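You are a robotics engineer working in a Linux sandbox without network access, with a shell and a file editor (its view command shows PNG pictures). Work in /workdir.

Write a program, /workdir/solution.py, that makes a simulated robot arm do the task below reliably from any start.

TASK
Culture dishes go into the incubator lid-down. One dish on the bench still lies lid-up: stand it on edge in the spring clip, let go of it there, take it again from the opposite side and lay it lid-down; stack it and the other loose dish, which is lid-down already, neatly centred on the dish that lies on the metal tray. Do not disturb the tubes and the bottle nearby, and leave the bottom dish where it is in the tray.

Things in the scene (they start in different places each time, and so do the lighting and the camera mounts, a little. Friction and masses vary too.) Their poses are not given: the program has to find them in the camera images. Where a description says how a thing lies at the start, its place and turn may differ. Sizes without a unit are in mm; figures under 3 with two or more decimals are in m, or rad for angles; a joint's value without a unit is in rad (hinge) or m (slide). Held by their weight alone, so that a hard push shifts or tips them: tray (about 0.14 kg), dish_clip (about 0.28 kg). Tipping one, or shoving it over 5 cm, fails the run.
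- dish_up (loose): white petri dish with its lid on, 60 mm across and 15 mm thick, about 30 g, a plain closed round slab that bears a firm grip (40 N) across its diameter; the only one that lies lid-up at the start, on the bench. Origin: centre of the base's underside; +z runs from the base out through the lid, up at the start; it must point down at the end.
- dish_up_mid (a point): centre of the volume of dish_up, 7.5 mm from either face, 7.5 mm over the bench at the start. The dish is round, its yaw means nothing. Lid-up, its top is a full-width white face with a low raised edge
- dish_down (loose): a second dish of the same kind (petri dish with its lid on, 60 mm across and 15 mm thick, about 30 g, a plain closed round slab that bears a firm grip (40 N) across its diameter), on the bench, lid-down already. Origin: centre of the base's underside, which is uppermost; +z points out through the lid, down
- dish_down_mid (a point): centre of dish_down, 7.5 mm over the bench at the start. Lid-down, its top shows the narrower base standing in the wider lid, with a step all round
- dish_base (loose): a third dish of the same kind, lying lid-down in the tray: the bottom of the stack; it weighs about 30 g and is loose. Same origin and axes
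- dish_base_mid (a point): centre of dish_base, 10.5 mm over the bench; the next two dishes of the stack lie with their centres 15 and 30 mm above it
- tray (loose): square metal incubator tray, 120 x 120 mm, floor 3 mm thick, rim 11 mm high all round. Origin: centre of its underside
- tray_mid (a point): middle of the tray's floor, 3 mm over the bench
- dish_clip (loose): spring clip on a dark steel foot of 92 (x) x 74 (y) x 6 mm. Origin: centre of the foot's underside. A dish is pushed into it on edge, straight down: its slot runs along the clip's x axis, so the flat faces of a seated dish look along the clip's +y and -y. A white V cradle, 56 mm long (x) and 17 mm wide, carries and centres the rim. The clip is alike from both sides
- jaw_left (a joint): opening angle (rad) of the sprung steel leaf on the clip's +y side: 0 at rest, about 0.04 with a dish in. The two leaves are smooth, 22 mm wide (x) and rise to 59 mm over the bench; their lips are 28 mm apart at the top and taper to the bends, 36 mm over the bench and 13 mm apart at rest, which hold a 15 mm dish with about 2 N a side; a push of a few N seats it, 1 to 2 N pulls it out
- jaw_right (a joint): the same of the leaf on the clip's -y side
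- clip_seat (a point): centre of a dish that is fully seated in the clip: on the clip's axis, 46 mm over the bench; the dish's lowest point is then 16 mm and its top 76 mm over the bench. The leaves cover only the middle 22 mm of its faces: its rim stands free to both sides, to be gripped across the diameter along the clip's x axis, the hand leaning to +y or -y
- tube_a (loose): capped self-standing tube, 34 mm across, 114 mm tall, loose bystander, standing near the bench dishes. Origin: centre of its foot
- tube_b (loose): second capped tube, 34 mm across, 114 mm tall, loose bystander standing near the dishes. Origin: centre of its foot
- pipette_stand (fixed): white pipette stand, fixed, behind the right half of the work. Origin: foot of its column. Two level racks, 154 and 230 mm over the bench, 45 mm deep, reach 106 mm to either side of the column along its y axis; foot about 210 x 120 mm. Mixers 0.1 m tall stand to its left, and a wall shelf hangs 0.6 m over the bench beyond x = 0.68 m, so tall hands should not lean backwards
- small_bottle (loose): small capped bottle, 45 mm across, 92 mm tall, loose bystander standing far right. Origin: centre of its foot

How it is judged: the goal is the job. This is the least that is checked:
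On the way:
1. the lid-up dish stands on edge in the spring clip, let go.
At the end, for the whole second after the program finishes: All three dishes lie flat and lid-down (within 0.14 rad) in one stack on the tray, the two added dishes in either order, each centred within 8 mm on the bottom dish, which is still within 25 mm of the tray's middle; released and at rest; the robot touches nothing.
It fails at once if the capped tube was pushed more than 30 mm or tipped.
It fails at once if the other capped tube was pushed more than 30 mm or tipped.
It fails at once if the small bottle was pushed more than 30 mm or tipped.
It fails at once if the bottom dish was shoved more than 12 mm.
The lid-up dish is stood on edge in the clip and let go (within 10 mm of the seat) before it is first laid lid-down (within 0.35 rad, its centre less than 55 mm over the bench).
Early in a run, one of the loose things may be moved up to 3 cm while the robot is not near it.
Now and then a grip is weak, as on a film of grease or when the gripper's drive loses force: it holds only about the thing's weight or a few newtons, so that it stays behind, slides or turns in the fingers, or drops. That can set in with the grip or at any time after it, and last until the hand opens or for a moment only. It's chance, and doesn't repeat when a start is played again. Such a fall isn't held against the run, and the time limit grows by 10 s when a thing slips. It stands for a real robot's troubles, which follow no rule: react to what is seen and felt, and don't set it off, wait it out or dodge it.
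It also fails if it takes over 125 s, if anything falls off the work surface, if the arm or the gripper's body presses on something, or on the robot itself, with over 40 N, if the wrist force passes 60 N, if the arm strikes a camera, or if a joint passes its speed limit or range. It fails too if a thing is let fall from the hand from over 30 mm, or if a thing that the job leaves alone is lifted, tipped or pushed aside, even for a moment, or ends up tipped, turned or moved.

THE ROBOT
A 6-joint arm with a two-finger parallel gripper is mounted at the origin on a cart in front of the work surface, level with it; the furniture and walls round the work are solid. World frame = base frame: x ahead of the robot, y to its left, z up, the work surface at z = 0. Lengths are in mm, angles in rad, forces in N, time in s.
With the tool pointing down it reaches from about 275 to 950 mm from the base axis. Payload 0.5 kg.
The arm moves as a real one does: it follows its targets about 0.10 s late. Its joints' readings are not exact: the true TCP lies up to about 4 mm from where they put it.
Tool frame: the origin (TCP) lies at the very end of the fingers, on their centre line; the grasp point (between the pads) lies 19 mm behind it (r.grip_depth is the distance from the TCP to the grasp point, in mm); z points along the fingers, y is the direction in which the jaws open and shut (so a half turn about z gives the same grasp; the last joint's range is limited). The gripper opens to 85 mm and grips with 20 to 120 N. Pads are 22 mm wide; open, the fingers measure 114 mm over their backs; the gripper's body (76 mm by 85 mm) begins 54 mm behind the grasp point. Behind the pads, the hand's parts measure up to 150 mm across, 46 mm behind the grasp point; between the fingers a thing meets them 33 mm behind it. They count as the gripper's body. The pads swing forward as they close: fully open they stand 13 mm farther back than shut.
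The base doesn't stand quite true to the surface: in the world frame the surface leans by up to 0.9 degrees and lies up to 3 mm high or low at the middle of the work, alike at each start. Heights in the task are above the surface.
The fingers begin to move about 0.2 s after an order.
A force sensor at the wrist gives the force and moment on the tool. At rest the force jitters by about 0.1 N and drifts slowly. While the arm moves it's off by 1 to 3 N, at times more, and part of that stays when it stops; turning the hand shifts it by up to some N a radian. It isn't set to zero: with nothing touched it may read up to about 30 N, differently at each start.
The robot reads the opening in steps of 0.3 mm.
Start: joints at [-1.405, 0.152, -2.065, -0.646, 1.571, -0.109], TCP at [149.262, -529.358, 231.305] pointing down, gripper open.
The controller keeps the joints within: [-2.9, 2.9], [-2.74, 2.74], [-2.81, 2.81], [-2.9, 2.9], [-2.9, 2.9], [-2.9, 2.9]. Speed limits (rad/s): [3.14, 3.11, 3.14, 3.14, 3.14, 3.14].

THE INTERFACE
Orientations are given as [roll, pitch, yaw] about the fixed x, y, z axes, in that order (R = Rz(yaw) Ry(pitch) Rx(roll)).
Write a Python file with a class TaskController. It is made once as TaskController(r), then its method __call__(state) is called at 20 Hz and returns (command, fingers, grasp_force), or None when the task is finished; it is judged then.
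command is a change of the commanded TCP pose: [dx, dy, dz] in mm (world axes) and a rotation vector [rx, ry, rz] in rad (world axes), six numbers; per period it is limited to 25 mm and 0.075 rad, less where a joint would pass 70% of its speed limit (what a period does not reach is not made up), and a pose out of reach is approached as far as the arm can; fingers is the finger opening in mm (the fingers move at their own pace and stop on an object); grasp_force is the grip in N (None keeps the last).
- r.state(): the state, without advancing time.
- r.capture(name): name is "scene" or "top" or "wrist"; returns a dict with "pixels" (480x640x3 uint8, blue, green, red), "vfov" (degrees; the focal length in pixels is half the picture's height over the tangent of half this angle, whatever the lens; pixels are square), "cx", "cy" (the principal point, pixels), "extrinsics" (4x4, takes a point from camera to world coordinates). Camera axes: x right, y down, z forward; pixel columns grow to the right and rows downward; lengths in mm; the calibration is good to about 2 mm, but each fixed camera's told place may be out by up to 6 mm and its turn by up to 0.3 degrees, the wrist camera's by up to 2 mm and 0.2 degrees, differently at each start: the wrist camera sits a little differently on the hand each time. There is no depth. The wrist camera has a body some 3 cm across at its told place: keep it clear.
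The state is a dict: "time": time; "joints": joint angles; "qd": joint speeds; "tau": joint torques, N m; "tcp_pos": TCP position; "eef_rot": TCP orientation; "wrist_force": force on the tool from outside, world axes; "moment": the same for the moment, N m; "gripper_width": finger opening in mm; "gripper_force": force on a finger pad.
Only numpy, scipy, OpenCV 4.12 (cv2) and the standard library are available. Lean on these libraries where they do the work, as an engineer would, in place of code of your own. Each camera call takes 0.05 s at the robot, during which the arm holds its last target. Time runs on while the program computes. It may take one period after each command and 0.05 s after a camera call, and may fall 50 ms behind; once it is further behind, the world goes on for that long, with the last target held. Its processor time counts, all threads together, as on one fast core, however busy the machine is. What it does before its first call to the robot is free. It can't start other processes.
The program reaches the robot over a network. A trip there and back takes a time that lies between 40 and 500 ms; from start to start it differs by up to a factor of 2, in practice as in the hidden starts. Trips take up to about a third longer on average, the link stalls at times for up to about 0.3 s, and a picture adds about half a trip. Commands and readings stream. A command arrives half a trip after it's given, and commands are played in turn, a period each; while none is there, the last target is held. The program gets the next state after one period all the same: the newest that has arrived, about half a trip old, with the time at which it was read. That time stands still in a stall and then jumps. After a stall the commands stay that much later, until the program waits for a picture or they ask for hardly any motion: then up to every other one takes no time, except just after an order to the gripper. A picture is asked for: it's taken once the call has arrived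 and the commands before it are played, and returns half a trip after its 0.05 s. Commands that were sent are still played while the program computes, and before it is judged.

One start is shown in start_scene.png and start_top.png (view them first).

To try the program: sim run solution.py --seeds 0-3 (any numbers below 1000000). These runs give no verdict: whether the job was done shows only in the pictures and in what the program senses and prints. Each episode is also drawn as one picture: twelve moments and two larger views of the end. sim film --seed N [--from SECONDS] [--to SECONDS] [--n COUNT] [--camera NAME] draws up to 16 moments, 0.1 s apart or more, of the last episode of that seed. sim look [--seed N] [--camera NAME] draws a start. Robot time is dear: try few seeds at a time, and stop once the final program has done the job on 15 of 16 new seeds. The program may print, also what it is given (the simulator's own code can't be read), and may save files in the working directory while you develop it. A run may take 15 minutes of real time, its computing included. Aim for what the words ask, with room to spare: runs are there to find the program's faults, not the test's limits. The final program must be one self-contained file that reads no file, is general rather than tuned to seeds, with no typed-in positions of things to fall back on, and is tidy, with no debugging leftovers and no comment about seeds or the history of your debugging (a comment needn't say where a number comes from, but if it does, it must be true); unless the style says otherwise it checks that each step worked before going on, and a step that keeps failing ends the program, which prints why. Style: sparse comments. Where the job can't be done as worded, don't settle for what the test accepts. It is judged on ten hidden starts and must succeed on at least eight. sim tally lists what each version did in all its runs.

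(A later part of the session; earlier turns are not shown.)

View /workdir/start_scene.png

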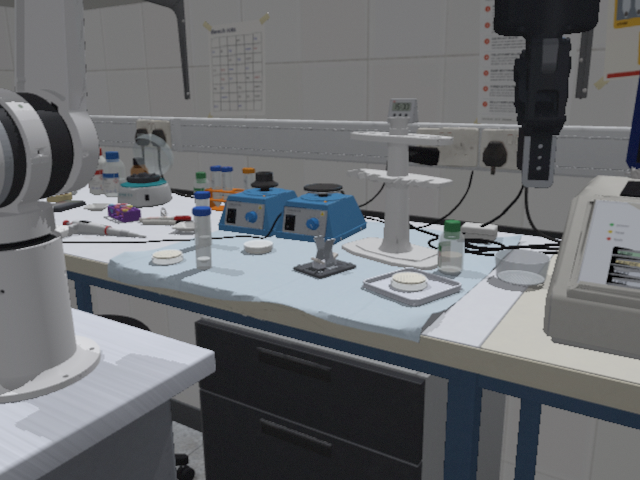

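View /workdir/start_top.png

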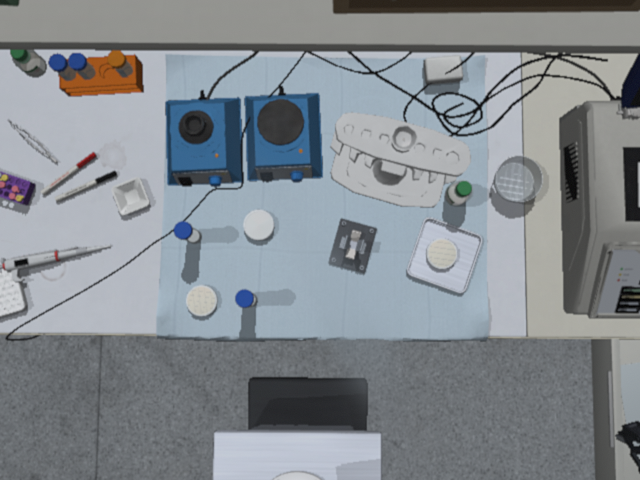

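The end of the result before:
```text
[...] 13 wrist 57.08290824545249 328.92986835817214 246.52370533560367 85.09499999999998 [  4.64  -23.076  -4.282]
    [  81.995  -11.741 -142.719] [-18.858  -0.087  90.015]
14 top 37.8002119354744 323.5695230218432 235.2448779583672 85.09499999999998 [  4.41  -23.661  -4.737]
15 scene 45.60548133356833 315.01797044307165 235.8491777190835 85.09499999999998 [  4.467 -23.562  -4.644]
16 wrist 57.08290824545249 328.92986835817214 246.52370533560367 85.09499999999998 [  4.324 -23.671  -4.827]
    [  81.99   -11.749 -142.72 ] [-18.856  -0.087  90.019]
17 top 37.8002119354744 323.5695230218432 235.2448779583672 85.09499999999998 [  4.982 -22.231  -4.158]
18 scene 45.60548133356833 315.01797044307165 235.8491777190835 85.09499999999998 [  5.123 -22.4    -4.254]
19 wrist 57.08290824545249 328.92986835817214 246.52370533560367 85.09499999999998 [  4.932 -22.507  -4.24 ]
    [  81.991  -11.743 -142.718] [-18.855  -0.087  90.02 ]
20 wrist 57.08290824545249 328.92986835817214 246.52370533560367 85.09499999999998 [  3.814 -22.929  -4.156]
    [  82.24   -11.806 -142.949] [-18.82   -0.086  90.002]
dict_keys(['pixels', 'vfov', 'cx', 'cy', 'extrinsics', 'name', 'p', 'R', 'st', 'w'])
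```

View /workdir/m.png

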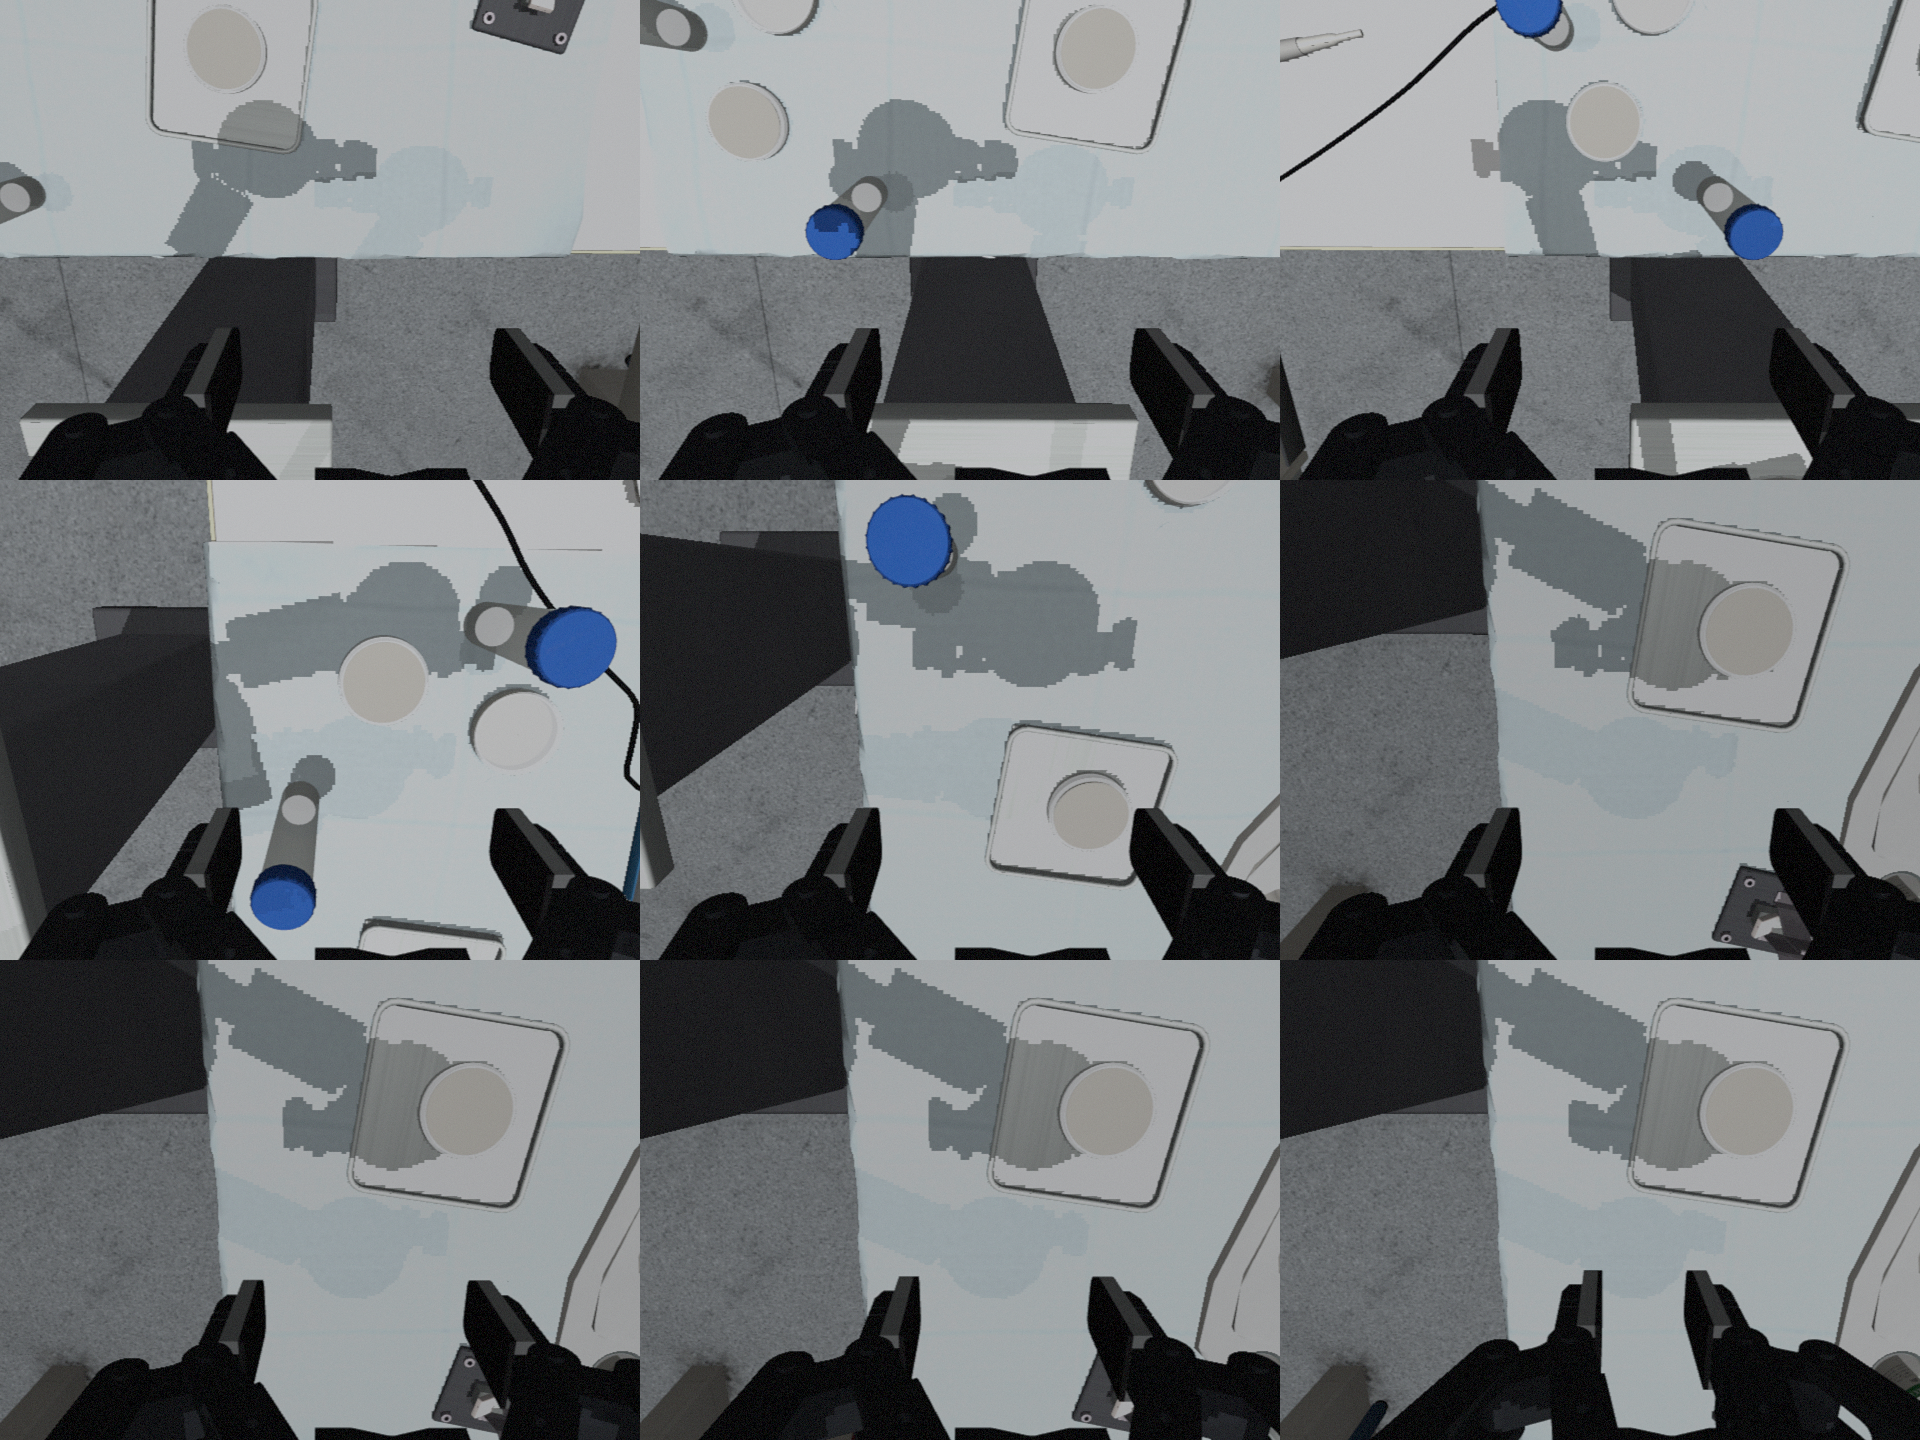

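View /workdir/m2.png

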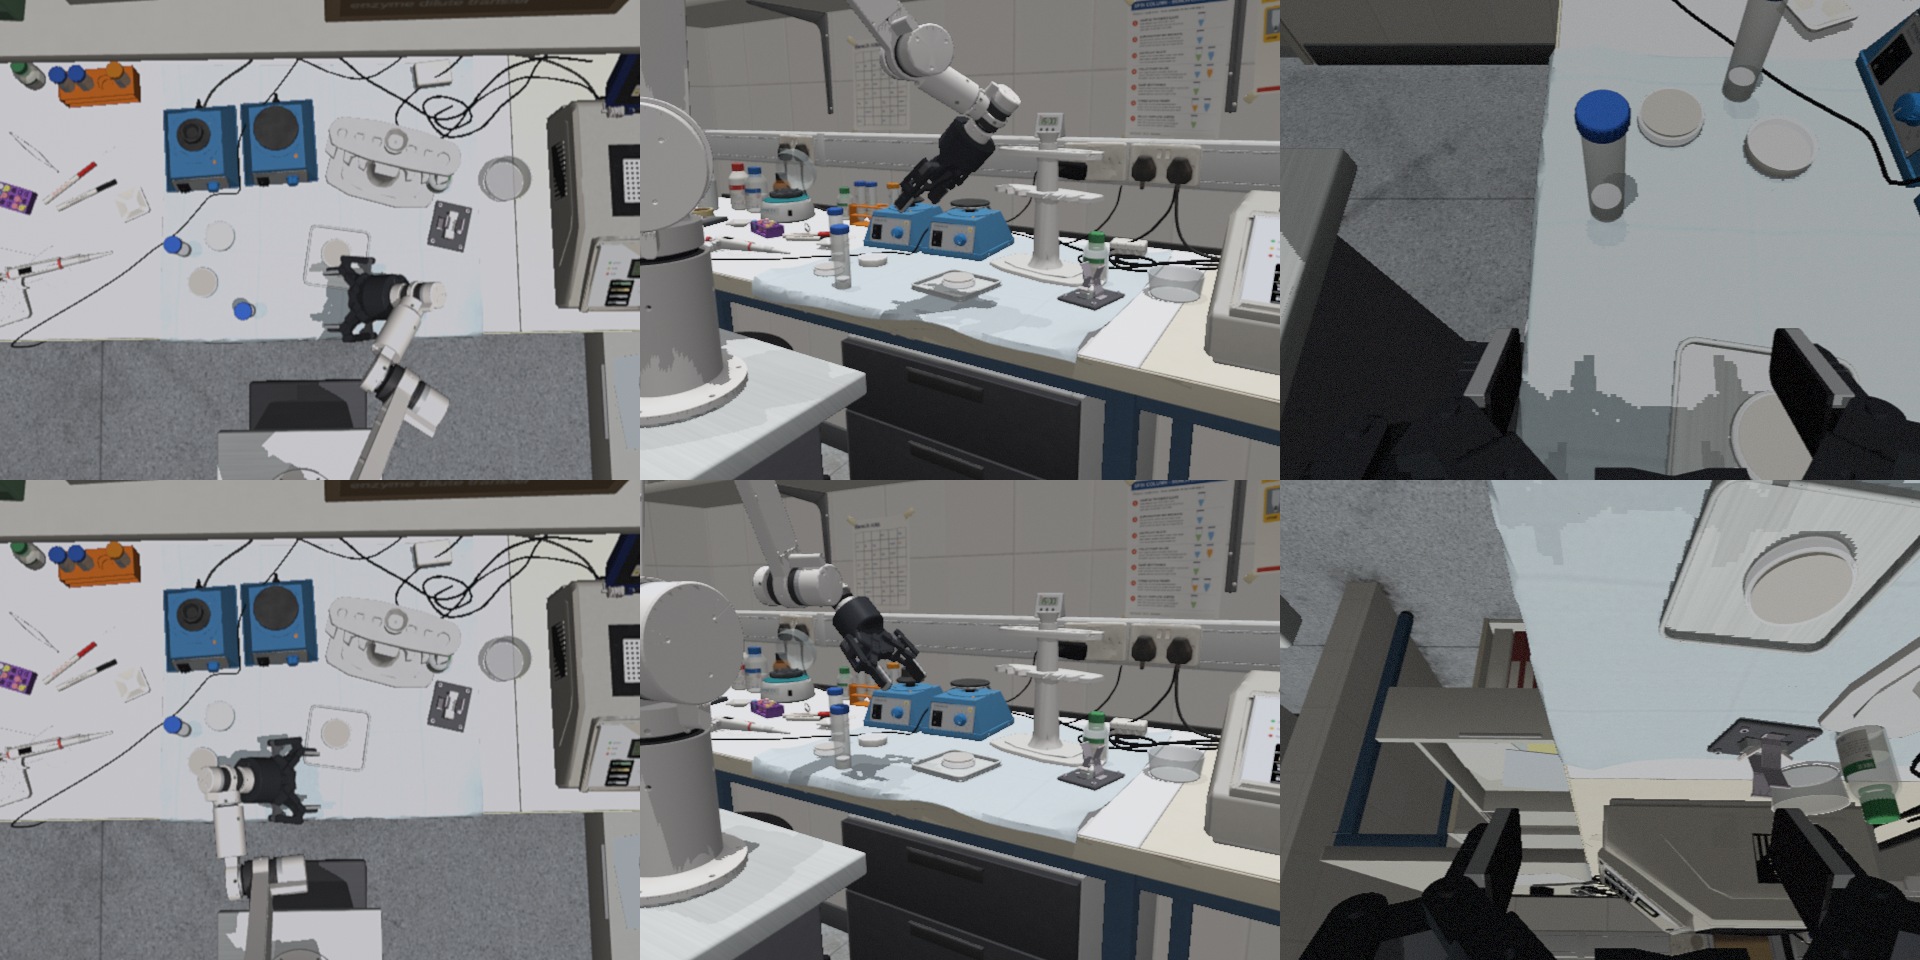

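```bash
cd /workdir; cat > an2.py <<'E'
import pickle,glob,numpy as np,cv2
from scipy.spatial.transform import Rotation as Rot
from scipy.optimize import least_squares
np.set_printoptions(precision=3,suppress=True,linewidth=150)
log,pics=pickle.load(open(sorted(glob.glob('d/probe_*'))[0],'rb'))
Q=np.array([l[0]['joints'] for l in log]);P=np.array([l[0]['tcp_pos'] for l in log]);RR=Rot.from_euler('xyz',[l[0]['eef_rot'] for l in log])
import itertools
def chain(Q,ax):
    R=Rot.identity(len(Q)); out=[]
    for i in range(6):
        R=R*Rot.from_rotvec(Q[:,i:i+1]*ax[i]); out.append(R)
    return out
A=[s*np.eye(3)[i] for i in range(3) for s in(1,-1)]
best=[]
for a4,a5,a6 in itertools.product(A[2:4],A,A):
  for sg in(1,-1):
    ax=[A[4],sg*A[2],-sg*A[2],a4,a5,a6]
    D=chain(Q[::20],ax)[-1].inv()*RR[::20]
    best.append(((D*D[0].inv()).magnitude().max(),ax,D[0].as_matrix()))
best.sort(key=lambda b:b[0]);print(best[0],best[1][0]); ax=best[0][1]
Rs=[r.as_matrix() for r in chain(Q,ax)]
cols=[np.tile([0,0,1.],(len(Q),1)),Rs[0][:,:,0],Rs[1][:,:,0],Rs[1][:,:,2],Rs[2][:,:,0],Rs[2][:,:,2],Rs[3][:,:,0],Rs[3][:,:,1],Rs[3][:,:,2],Rs[4][:,:,0],Rs[4][:,:,1],Rs[4][:,:,2]]
M=np.stack([c.ravel() for c in cols],1); x=np.linalg.lstsq(M,P.ravel(),rcond=1e-4)[0]; print(x,np.abs(M@x-P.ravel()).max())
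T=np.array([l[0]['time'] for l in log]);F=np.array([l[0]['wrist_force'] for l in log]);C=np.array([l[1] for l in log]);W=np.array([l[0]['gripper_width'] for l in log])
for i in range(70,130,2):print(T[i].round(2),C[i],P[i],F[i])
for i in range(len(log)):
    if 27<T[i]<28.5: print(T[i].round(2),log[i][3],W[i],log[i][0]['gripper_force'])
E
python3 an2.py
```

```text
(np.float64(1.1577768529788094e-15), [array([0., 0., 1.]), array([0., 1., 0.]), array([-0., -1., -0.]), array([0., 1., 0.]), array([0., 0., 1.]), array([-0., -1., -0.])], array([[ 0., -1.,  0.],
       [ 0., -0., -1.],
       [ 1.,  0.,  0.]])) 0.7904137322430443
[ 259.58   -0.     -0.    436.74   -0.    409.65   -0.     59.96   76.8     0.   -213.35   76.8 ] 4.831690603168681e-13
4.59 [ 360.9   -201.038  239.1  ] [ 337.315 -239.851  263.563] [  4.921 -23.387  -4.324]
4.7 [ 365.978 -192.786  234.022] [ 344.123 -228.867  256.661] [  4.487 -22.466  -4.41 ]
4.8 [ 370.416 -185.574  229.584] [ 350.276 -218.887  250.426] [  3.283 -22.386  -5.942]
4.9 [ 374.106 -179.578  225.894] [ 356.232 -209.238  244.466] [  4.024 -21.052  -5.171]
5.0 [ 376.955 -174.948  223.045] [ 361.746 -200.265  238.918] [  3.238 -21.846  -5.387]
5.1 [ 378.895 -171.796  221.105] [ 366.719 -192.168  233.9  ] [  4.782 -20.391  -4.383]
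5.21 [ 379.877 -170.2    220.123] [ 371.36  -184.623  229.247] [  4.666 -23.226  -3.439]
5.31 [ 380. -170.  220.] [ 374.856 -178.946  225.766] [  5.431 -23.116  -5.081]
5.4 [ 380. -170.  220.] [ 377.278 -174.957  223.311] [  4.825 -22.216  -5.142]
5.5 [ 380. -170.  220.] [ 379.082 -172.068  221.548] [  4.459 -22.698  -4.534]
5.6 [ 380. -170.  220.] [ 379.911 -170.721  220.712] [  5.118 -22.976  -4.863]
6.13 [ 380. -170.  220.] [ 380.081 -170.556  220.682] [  4.645 -23.247  -4.422]
6.23 [ 380.    -168.954  220.   ] [ 380.091 -170.564  220.703] [  4.358 -23.309  -4.58 ]
6.33 [ 380.   -165.84  220.  ] [ 380.109 -170.577  220.718] [  4.629 -23.292  -4.424]
6.42 [ 380.    -160.736  220.   ] [ 380.103 -170.565  220.717] [  4.671 -23.205  -4.493]
6.53 [ 380.    -153.766  220.   ] [ 380.145 -170.081  220.549] [  4.834 -23.186  -4.85 ]
6.63 [ 380.    -145.104  220.   ] [ 380.043 -167.658  219.455] [  4.791 -22.948  -4.397]
6.72 [ 380.    -134.962  220.   ] [ 380.058 -163.67   218.567] [  4.07  -23.886  -3.539]
6.83 [ 380.    -123.589  220.   ] [ 380.386 -157.03   219.367] [  4.589 -23.46   -5.359]
6.93 [ 380.    -111.266  220.   ] [ 380.395 -148.869  220.197] [  4.415 -22.62   -5.34 ]
7.03 [380.    -98.297 220.   ] [ 380.307 -139.115  220.56 ] [  5.434 -23.261  -4.869]
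7.13 [380. -85. 220.] [ 380.212 -128.213  220.649] [  3.445 -23.411  -4.128]
7.23 [380.    -71.703 220.   ] [ 380.209 -116.976  220.723] [  4.392 -23.128  -3.977]
7.33 [380.    -58.734 220.   ] [ 380.194 -104.382  220.693] [  3.453 -22.578  -3.601]
7.43 [380.    -46.411 220.   ] [380.156 -91.168 220.714] [  4.502 -23.23   -3.527]
7.54 [380.    -35.038 220.   ] [380.139 -76.729 220.738] [  3.341 -23.52   -3.678]
7.63 [380.    -24.896 220.   ] [380.123 -64.671 220.753] [  4.16  -23.113  -4.528]
7.73 [380.    -16.234 220.   ] [380.108 -52.009 220.76 ] [  4.87  -22.294  -4.877]
7.83 [380.     -9.264 220.   ] [380.078 -40.176 220.746] [  3.87  -22.872  -5.033]
7.93 [380.    -4.16 220.  ] [380.095 -29.478 220.725] [  5.34  -22.995  -4.81 ]
27.18 0 0.0 0.0
27.24 85 0.0 0.0
27.28 85 0.0 0.0
27.34 85 0.0 0.0
27.38 85 0.0 0.0
27.44 85 0.0 0.0
27.49 85 0.0 0.0
27.54 85 0.0 0.0
27.59 85 0.0 0.0
27.63 85 0.61 0.0
27.68 85 7.015 0.0
27.75 85 17.08 0.0
27.78 85 21.96 0.0
27.84 85 30.805 0.0
27.9 85 39.65 0.0
27.95 85 46.97 0.0
27.99 85 53.07 0.0
28.04 85 60.39 0.0
28.08 85 65.27 0.0
28.15 85 75.64 0.0
28.19 85 81.13 0.0
28.24 85 84.78999999999999 0.0
28.29 85 85.09499999999998 0.0
28.34 85 85.09499999999998 0.0
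28.39 85 85.09499999999998 0.0
```

```bash
cd /workdir; cat > probe2.py <<'E'
import numpy as np, pickle, time
class TaskController:
    def __init__(s,r):
        pics={n:r.capture(n) for n in('top','scene','wrist')}; pics['st']=r.state()
        pickle.dump(pics,open('d/start_%d.pkl'%int(time.time()*100),'wb')); print(pics['st']['time'])
    def __call__(s,st): return None
E
sim run probe2.py --seeds 0-9 | grep -v -e peaks -e printed -e drawn; ls -t d; python3 -c "
import cv2,pickle,glob
log,pics=pickle.load(open(sorted(glob.glob('d/probe_*'))[0],'rb'))
import numpy as np
z=lambda i,x,y,w=160:cv2.resize(np.clip(pics[i]['pixels'][y:y+w,x:x+w]*1.35,0,255).astype('uint8'),(640,640),interpolation=cv2.INTER_CUBIC)
cv2.imwrite('m.png',np.vstack([np.hstack([z(16,310,40),z(16,420,60),z(19,440,20)]),np.hstack([z(6,430,170),z(6,305,120),z(19,410,200)])]))"
```

View /workdir/m.png

```text
seed 0: ran (3.11 s)
    1.6083
seed 1: ran (2.4 s)
    1.0
seed 2: ran (3.29 s)
    1.7833
seed 3: ran (2.53 s)
    1.1
seed 4: ran (3.0 s)
    1.5167
seed 5: ran (2.52 s)
    1.1
seed 6: ran (3.13 s)
    1.65
seed 7: ran (2.68 s)
    1.25
seed 8: ran (2.94 s)
    1.4833
seed 9: ran (2.73 s)
    1.3
10 run
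start_179921908239.pkl
start_179921908120.pkl
start_179921907957.pkl
start_179921907890.pkl
start_179921907805.pkl
start_179921907751.pkl
start_179921907504.pkl
start_179921907479.pkl
start_179921907397.pkl
start_179921907362.pkl
probe_17992189966.pkl
```

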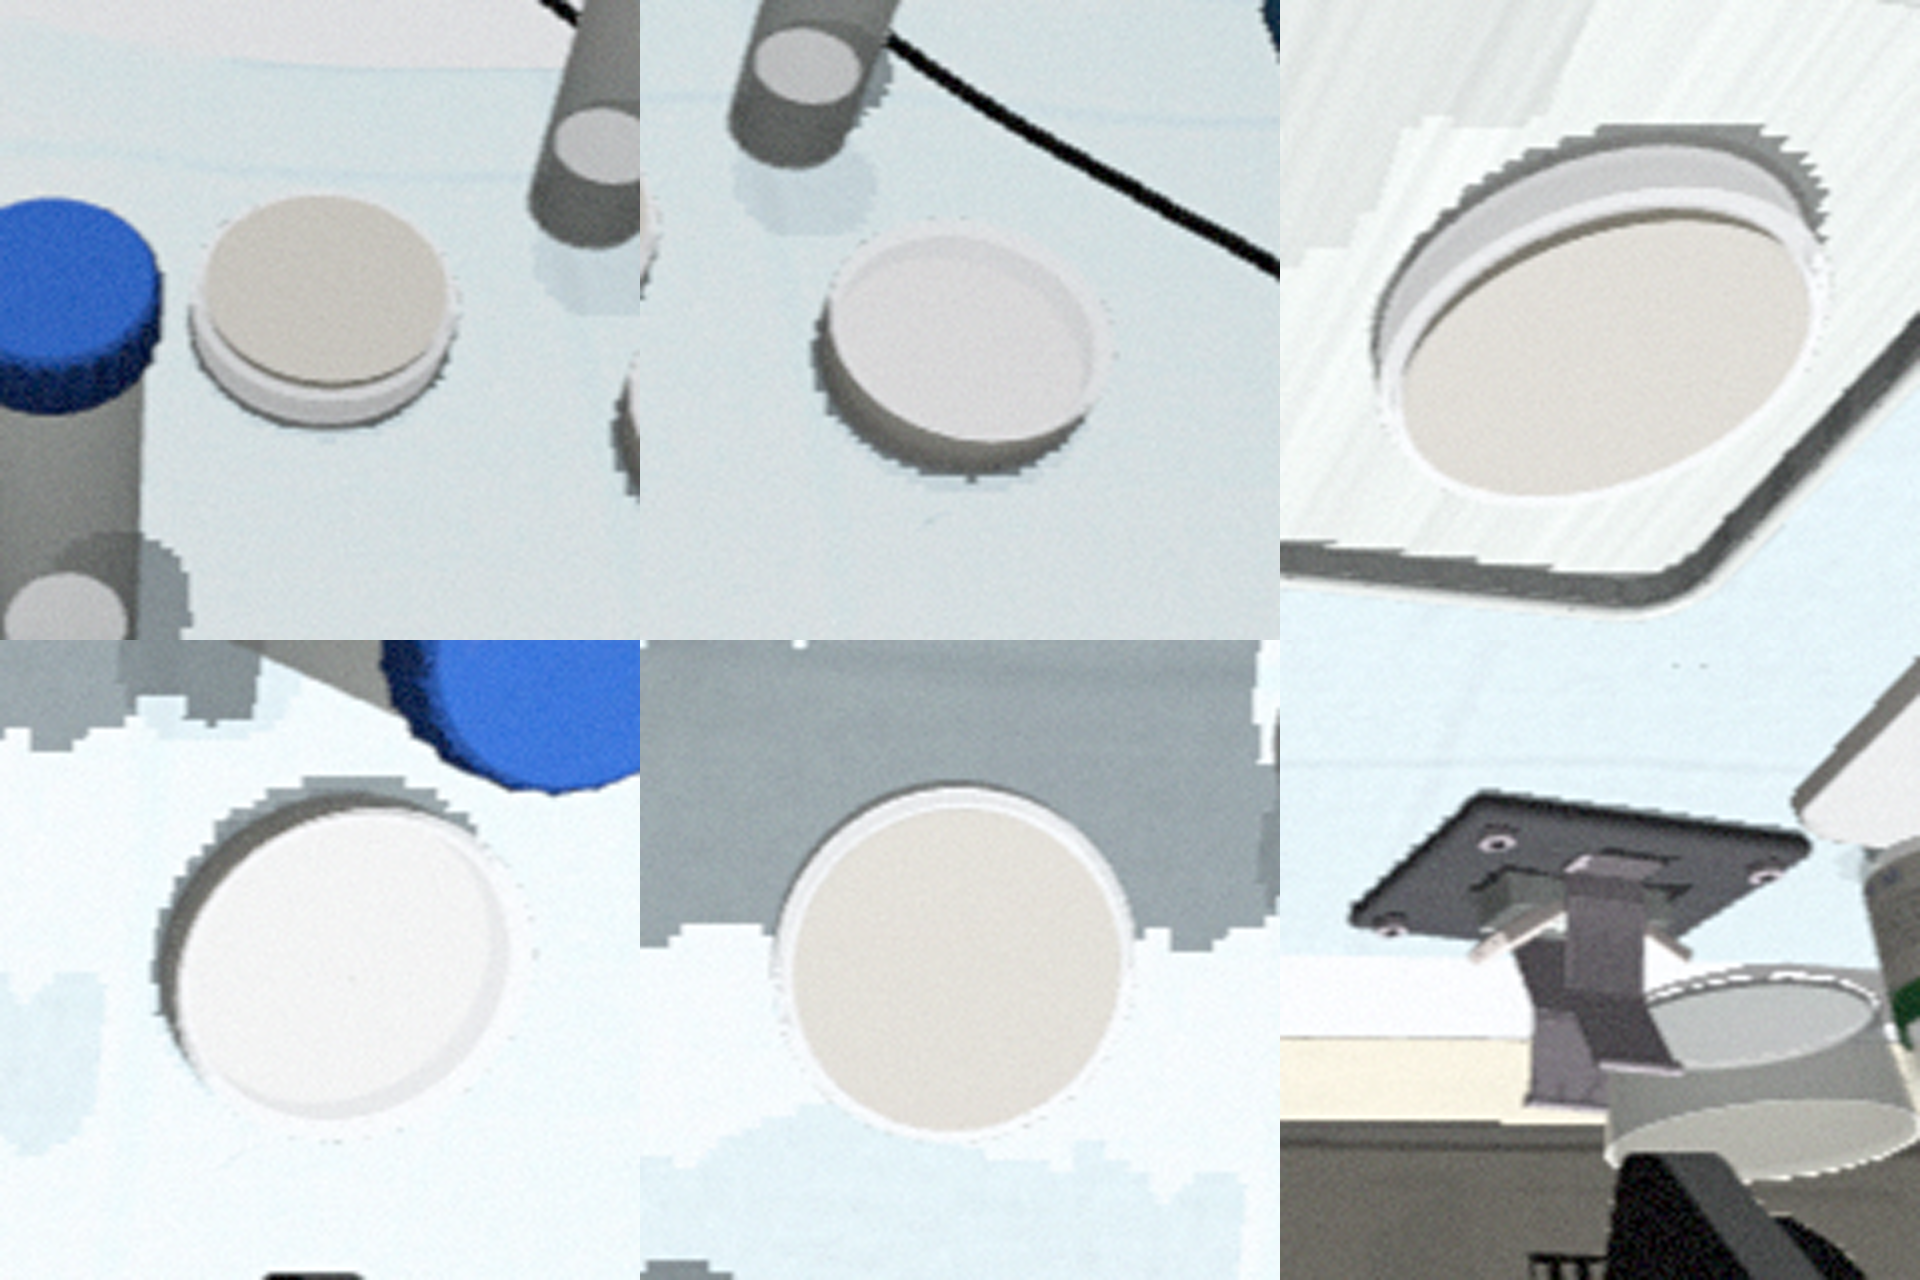

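```bash
cd /workdir; cat > an3.py <<'E'
import pickle,glob,numpy as np,cv2
out=[]
for f in sorted(glob.glob('d/start_*')):
    d=pickle.load(open(f,'rb')); c=d['top']; E=np.array(c['extrinsics']); F=240/np.tan(np.radians(c['vfov'])/2)
    from scipy.spatial.transform import Rotation as Rot
    w=d['wrist'];Ew=np.array(w['extrinsics']);R=Rot.from_euler('xyz',d['st']['eef_rot']).as_matrix()
    print(E[:3,3].round(),round(c['vfov'],1),(R.T@(Ew[:3,3]-d['st']['tcp_pos'])).round(1),Rot.from_matrix(R.T@Ew[:3,:3]).as_euler('xyz',degrees=True).round(1),round(w['vfov'],1),d['st']['gripper_width'])
    X,Y=np.meshgrid(np.arange(750,250,-1.5),np.arange(400,-560,-1.5),indexing='ij')
    P=(np.dstack([X,Y,X*0+10])-E[:3,3])@E[:3,:3]
    im=cv2.remap(c['pixels'],(F*P[...,0]/P[...,2]+c['cx']).astype('f4'),(F*P[...,1]/P[...,2]+c['cy']).astype('f4'),cv2.INTER_CUBIC)
    for x in range(300,800,100): cv2.line(im,(0,int((750-x)/1.5)),(640,int((750-x)/1.5)),(0,0,255),1) if len(out)%3==0 else 0
    for y in range(-500,400,100): cv2.line(im,(int((400-y)/1.5),0),(int((400-y)/1.5),400),(0,0,255),1) if len(out)%3==0 else 0
    out.append(im)
out+=[out[0]*0]*2
cv2.imwrite('m.png',np.vstack([np.hstack(out[i:i+3]) for i in (0,3,6,9)]))
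E
python3 an3.py
```

View /workdir/m.png

```text
[ 395.  -51. 1361.] 37.8 [  82.   -11.7 -142.7] [-18.9  -0.1  90. ] 57.1 85.39999999999999
[ 396.  -59. 1385.] 37.8 [  82.   -11.7 -142.7] [-18.9  -0.1  90. ] 57.1 85.39999999999999
[ 395.  -40. 1366.] 37.8 [  82.   -11.7 -142.7] [-18.9  -0.1  90. ] 57.1 85.39999999999999
[ 381.  -59. 1390.] 37.8 [  82.   -11.7 -142.7] [-18.9  -0.1  90. ] 57.1 85.39999999999999
[ 371.  -53. 1388.] 37.8 [  82.   -11.7 -142.7] [-18.9  -0.1  90. ] 57.1 85.39999999999999
[ 397.  -53. 1358.] 37.8 [  82.   -11.8 -142.7] [-18.9  -0.1  90. ] 57.1 85.39999999999999
[ 379.  -71. 1389.] 37.8 [  82.   -11.7 -142.7] [-18.9  -0.1  90. ] 57.1 85.39999999999999
[ 396.  -42. 1358.] 37.8 [  82.   -11.8 -142.7] [-18.9  -0.1  90. ] 57.1 85.39999999999999
[ 370.  -46. 1380.] 37.8 [  82.   -11.8 -142.7] [-18.9  -0.1  90. ] 57.1 85.39999999999999
[ 369.  -58. 1385.] 37.8 [  82.   -11.7 -142.7] [-18.9  -0.1  90. ] 57.1 85.39999999999999
```

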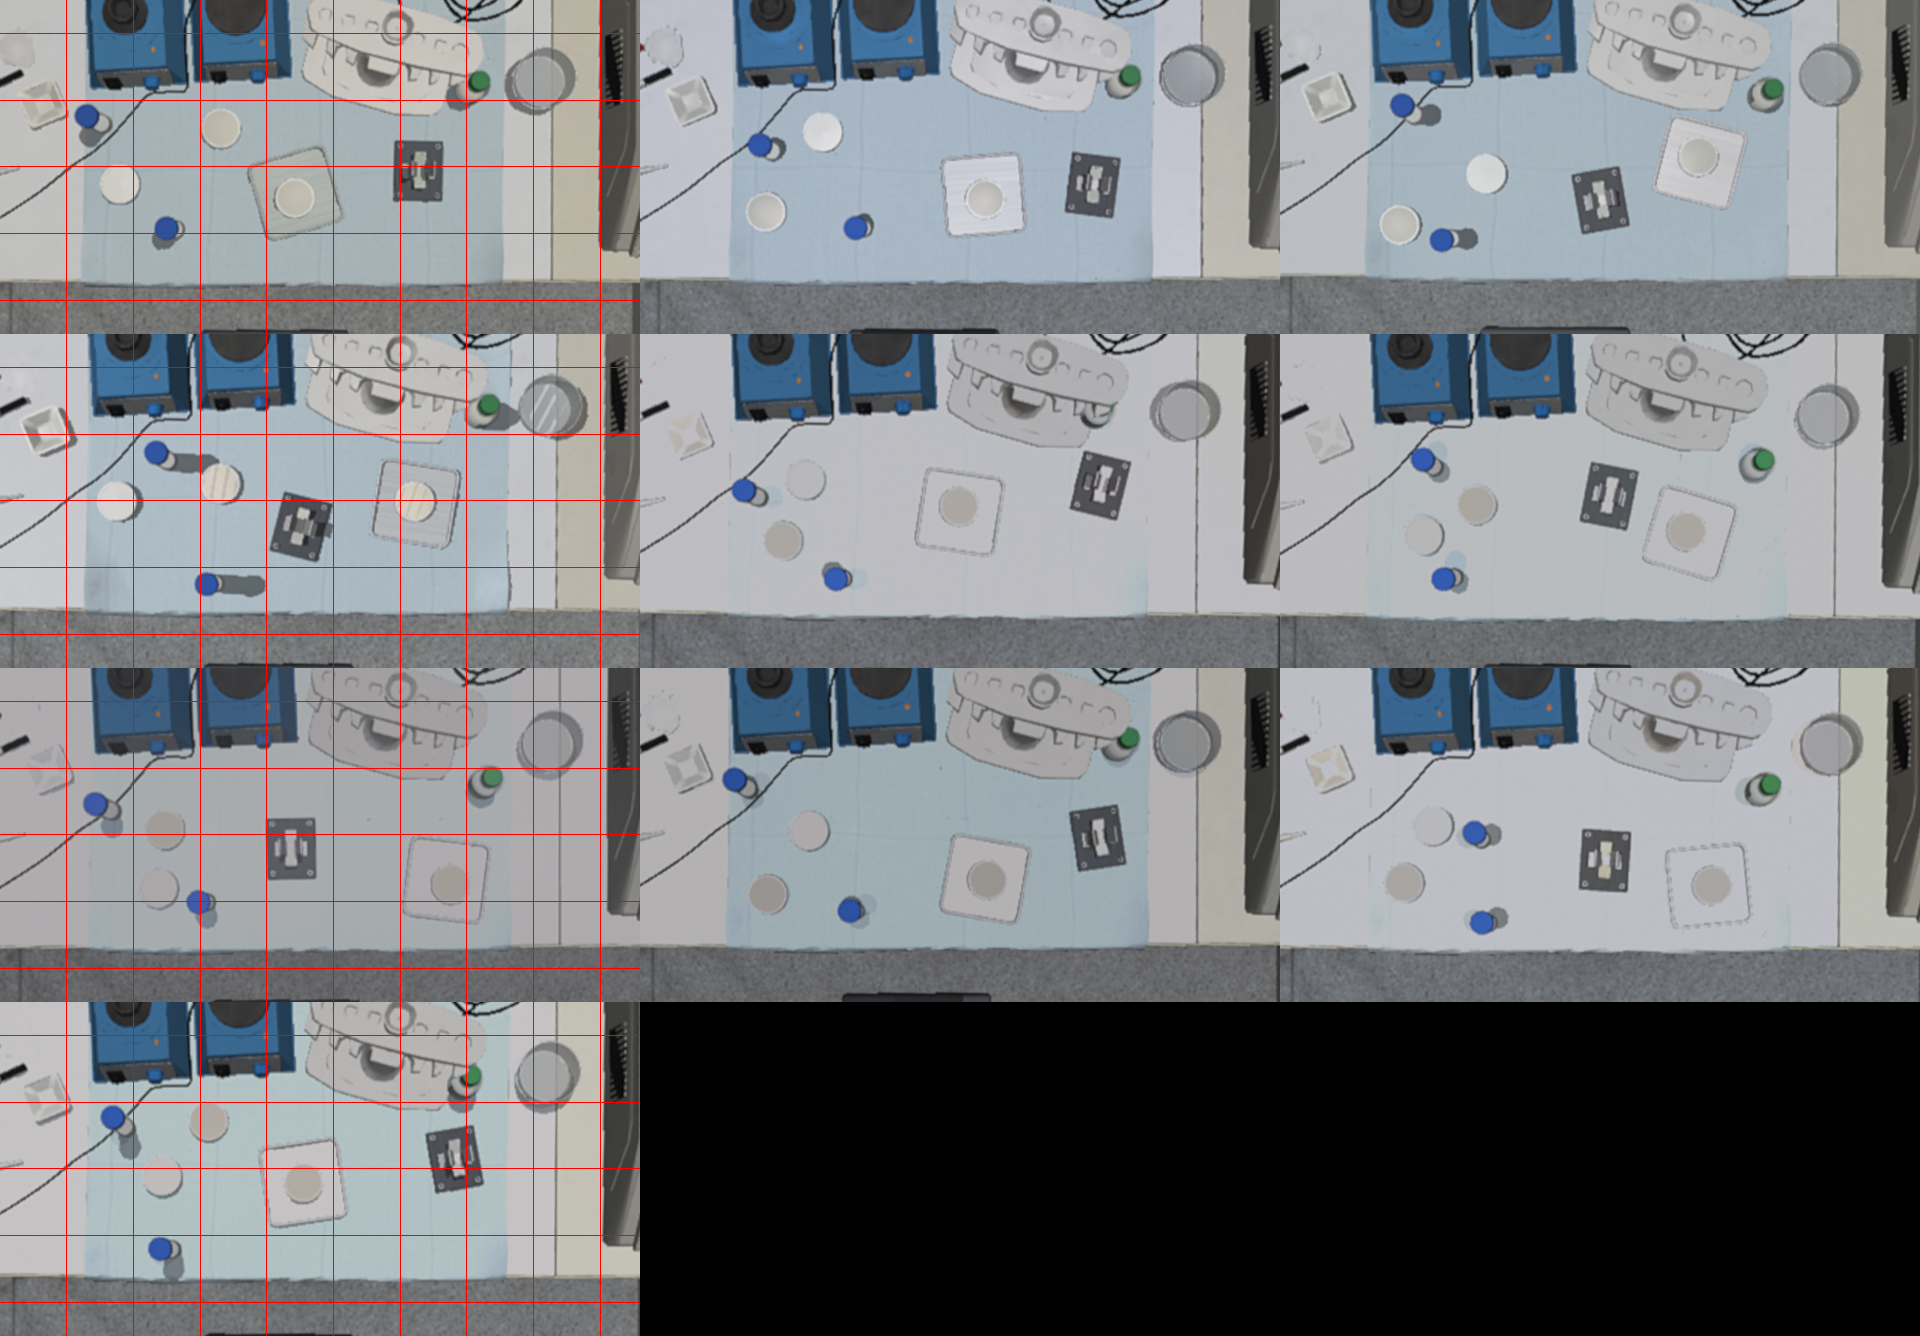

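```bash
cd /workdir; cat > an4.py <<'E'
import pickle,glob,numpy as np,cv2
from scipy.spatial.transform import Rotation as Rot
log,pics=pickle.load(open(sorted(glob.glob('d/probe_*'))[0],'rb'))
out=[]
def draw(c,st,back):
    E=np.array(c['extrinsics']); F=240/np.tan(np.radians(c['vfov'])/2);R=Rot.from_euler('xyz',st['eef_rot']).as_matrix()
    im=cv2.resize((255*(c['pixels'][290:440,150:620]/255)**.5).astype('uint8'),None,fx=2,fy=2,interpolation=cv2.INTER_CUBIC)
    w=st['gripper_width']/2
    for s in(1,-1):
        P=np.array([[11,s*w,-back-37.5],[11,s*w,-back],[-11,s*w,-back],[-11,s*w,-back-37.5]])@R.T+st['tcp_pos']
        P=(P-E[:3,3])@E[:3,:3]; uv=(F*P[:,:2]/P[:,2:]+[c['cx']-150+.25,c['cy']-290+.25])*2
        cv2.polylines(im,[np.int32(uv*16)],True,(0,0,255),1,cv2.LINE_AA,4)
    return im
for i,b in zip((8,9,10,11,12),(13,7.8,5.2,.6,0)): out.append(draw(pics[i],pics[i]['st'],b))
for f in sorted(glob.glob('d/start_*'))[:7]:
    d=pickle.load(open(f,'rb')); out.append(draw(d['wrist'],d['st'],13))
cv2.imwrite('m.png',np.vstack([np.hstack(out[i:i+2]) for i in range(0,12,2)]))
E
python3 an4.py
```

View /workdir/m.png

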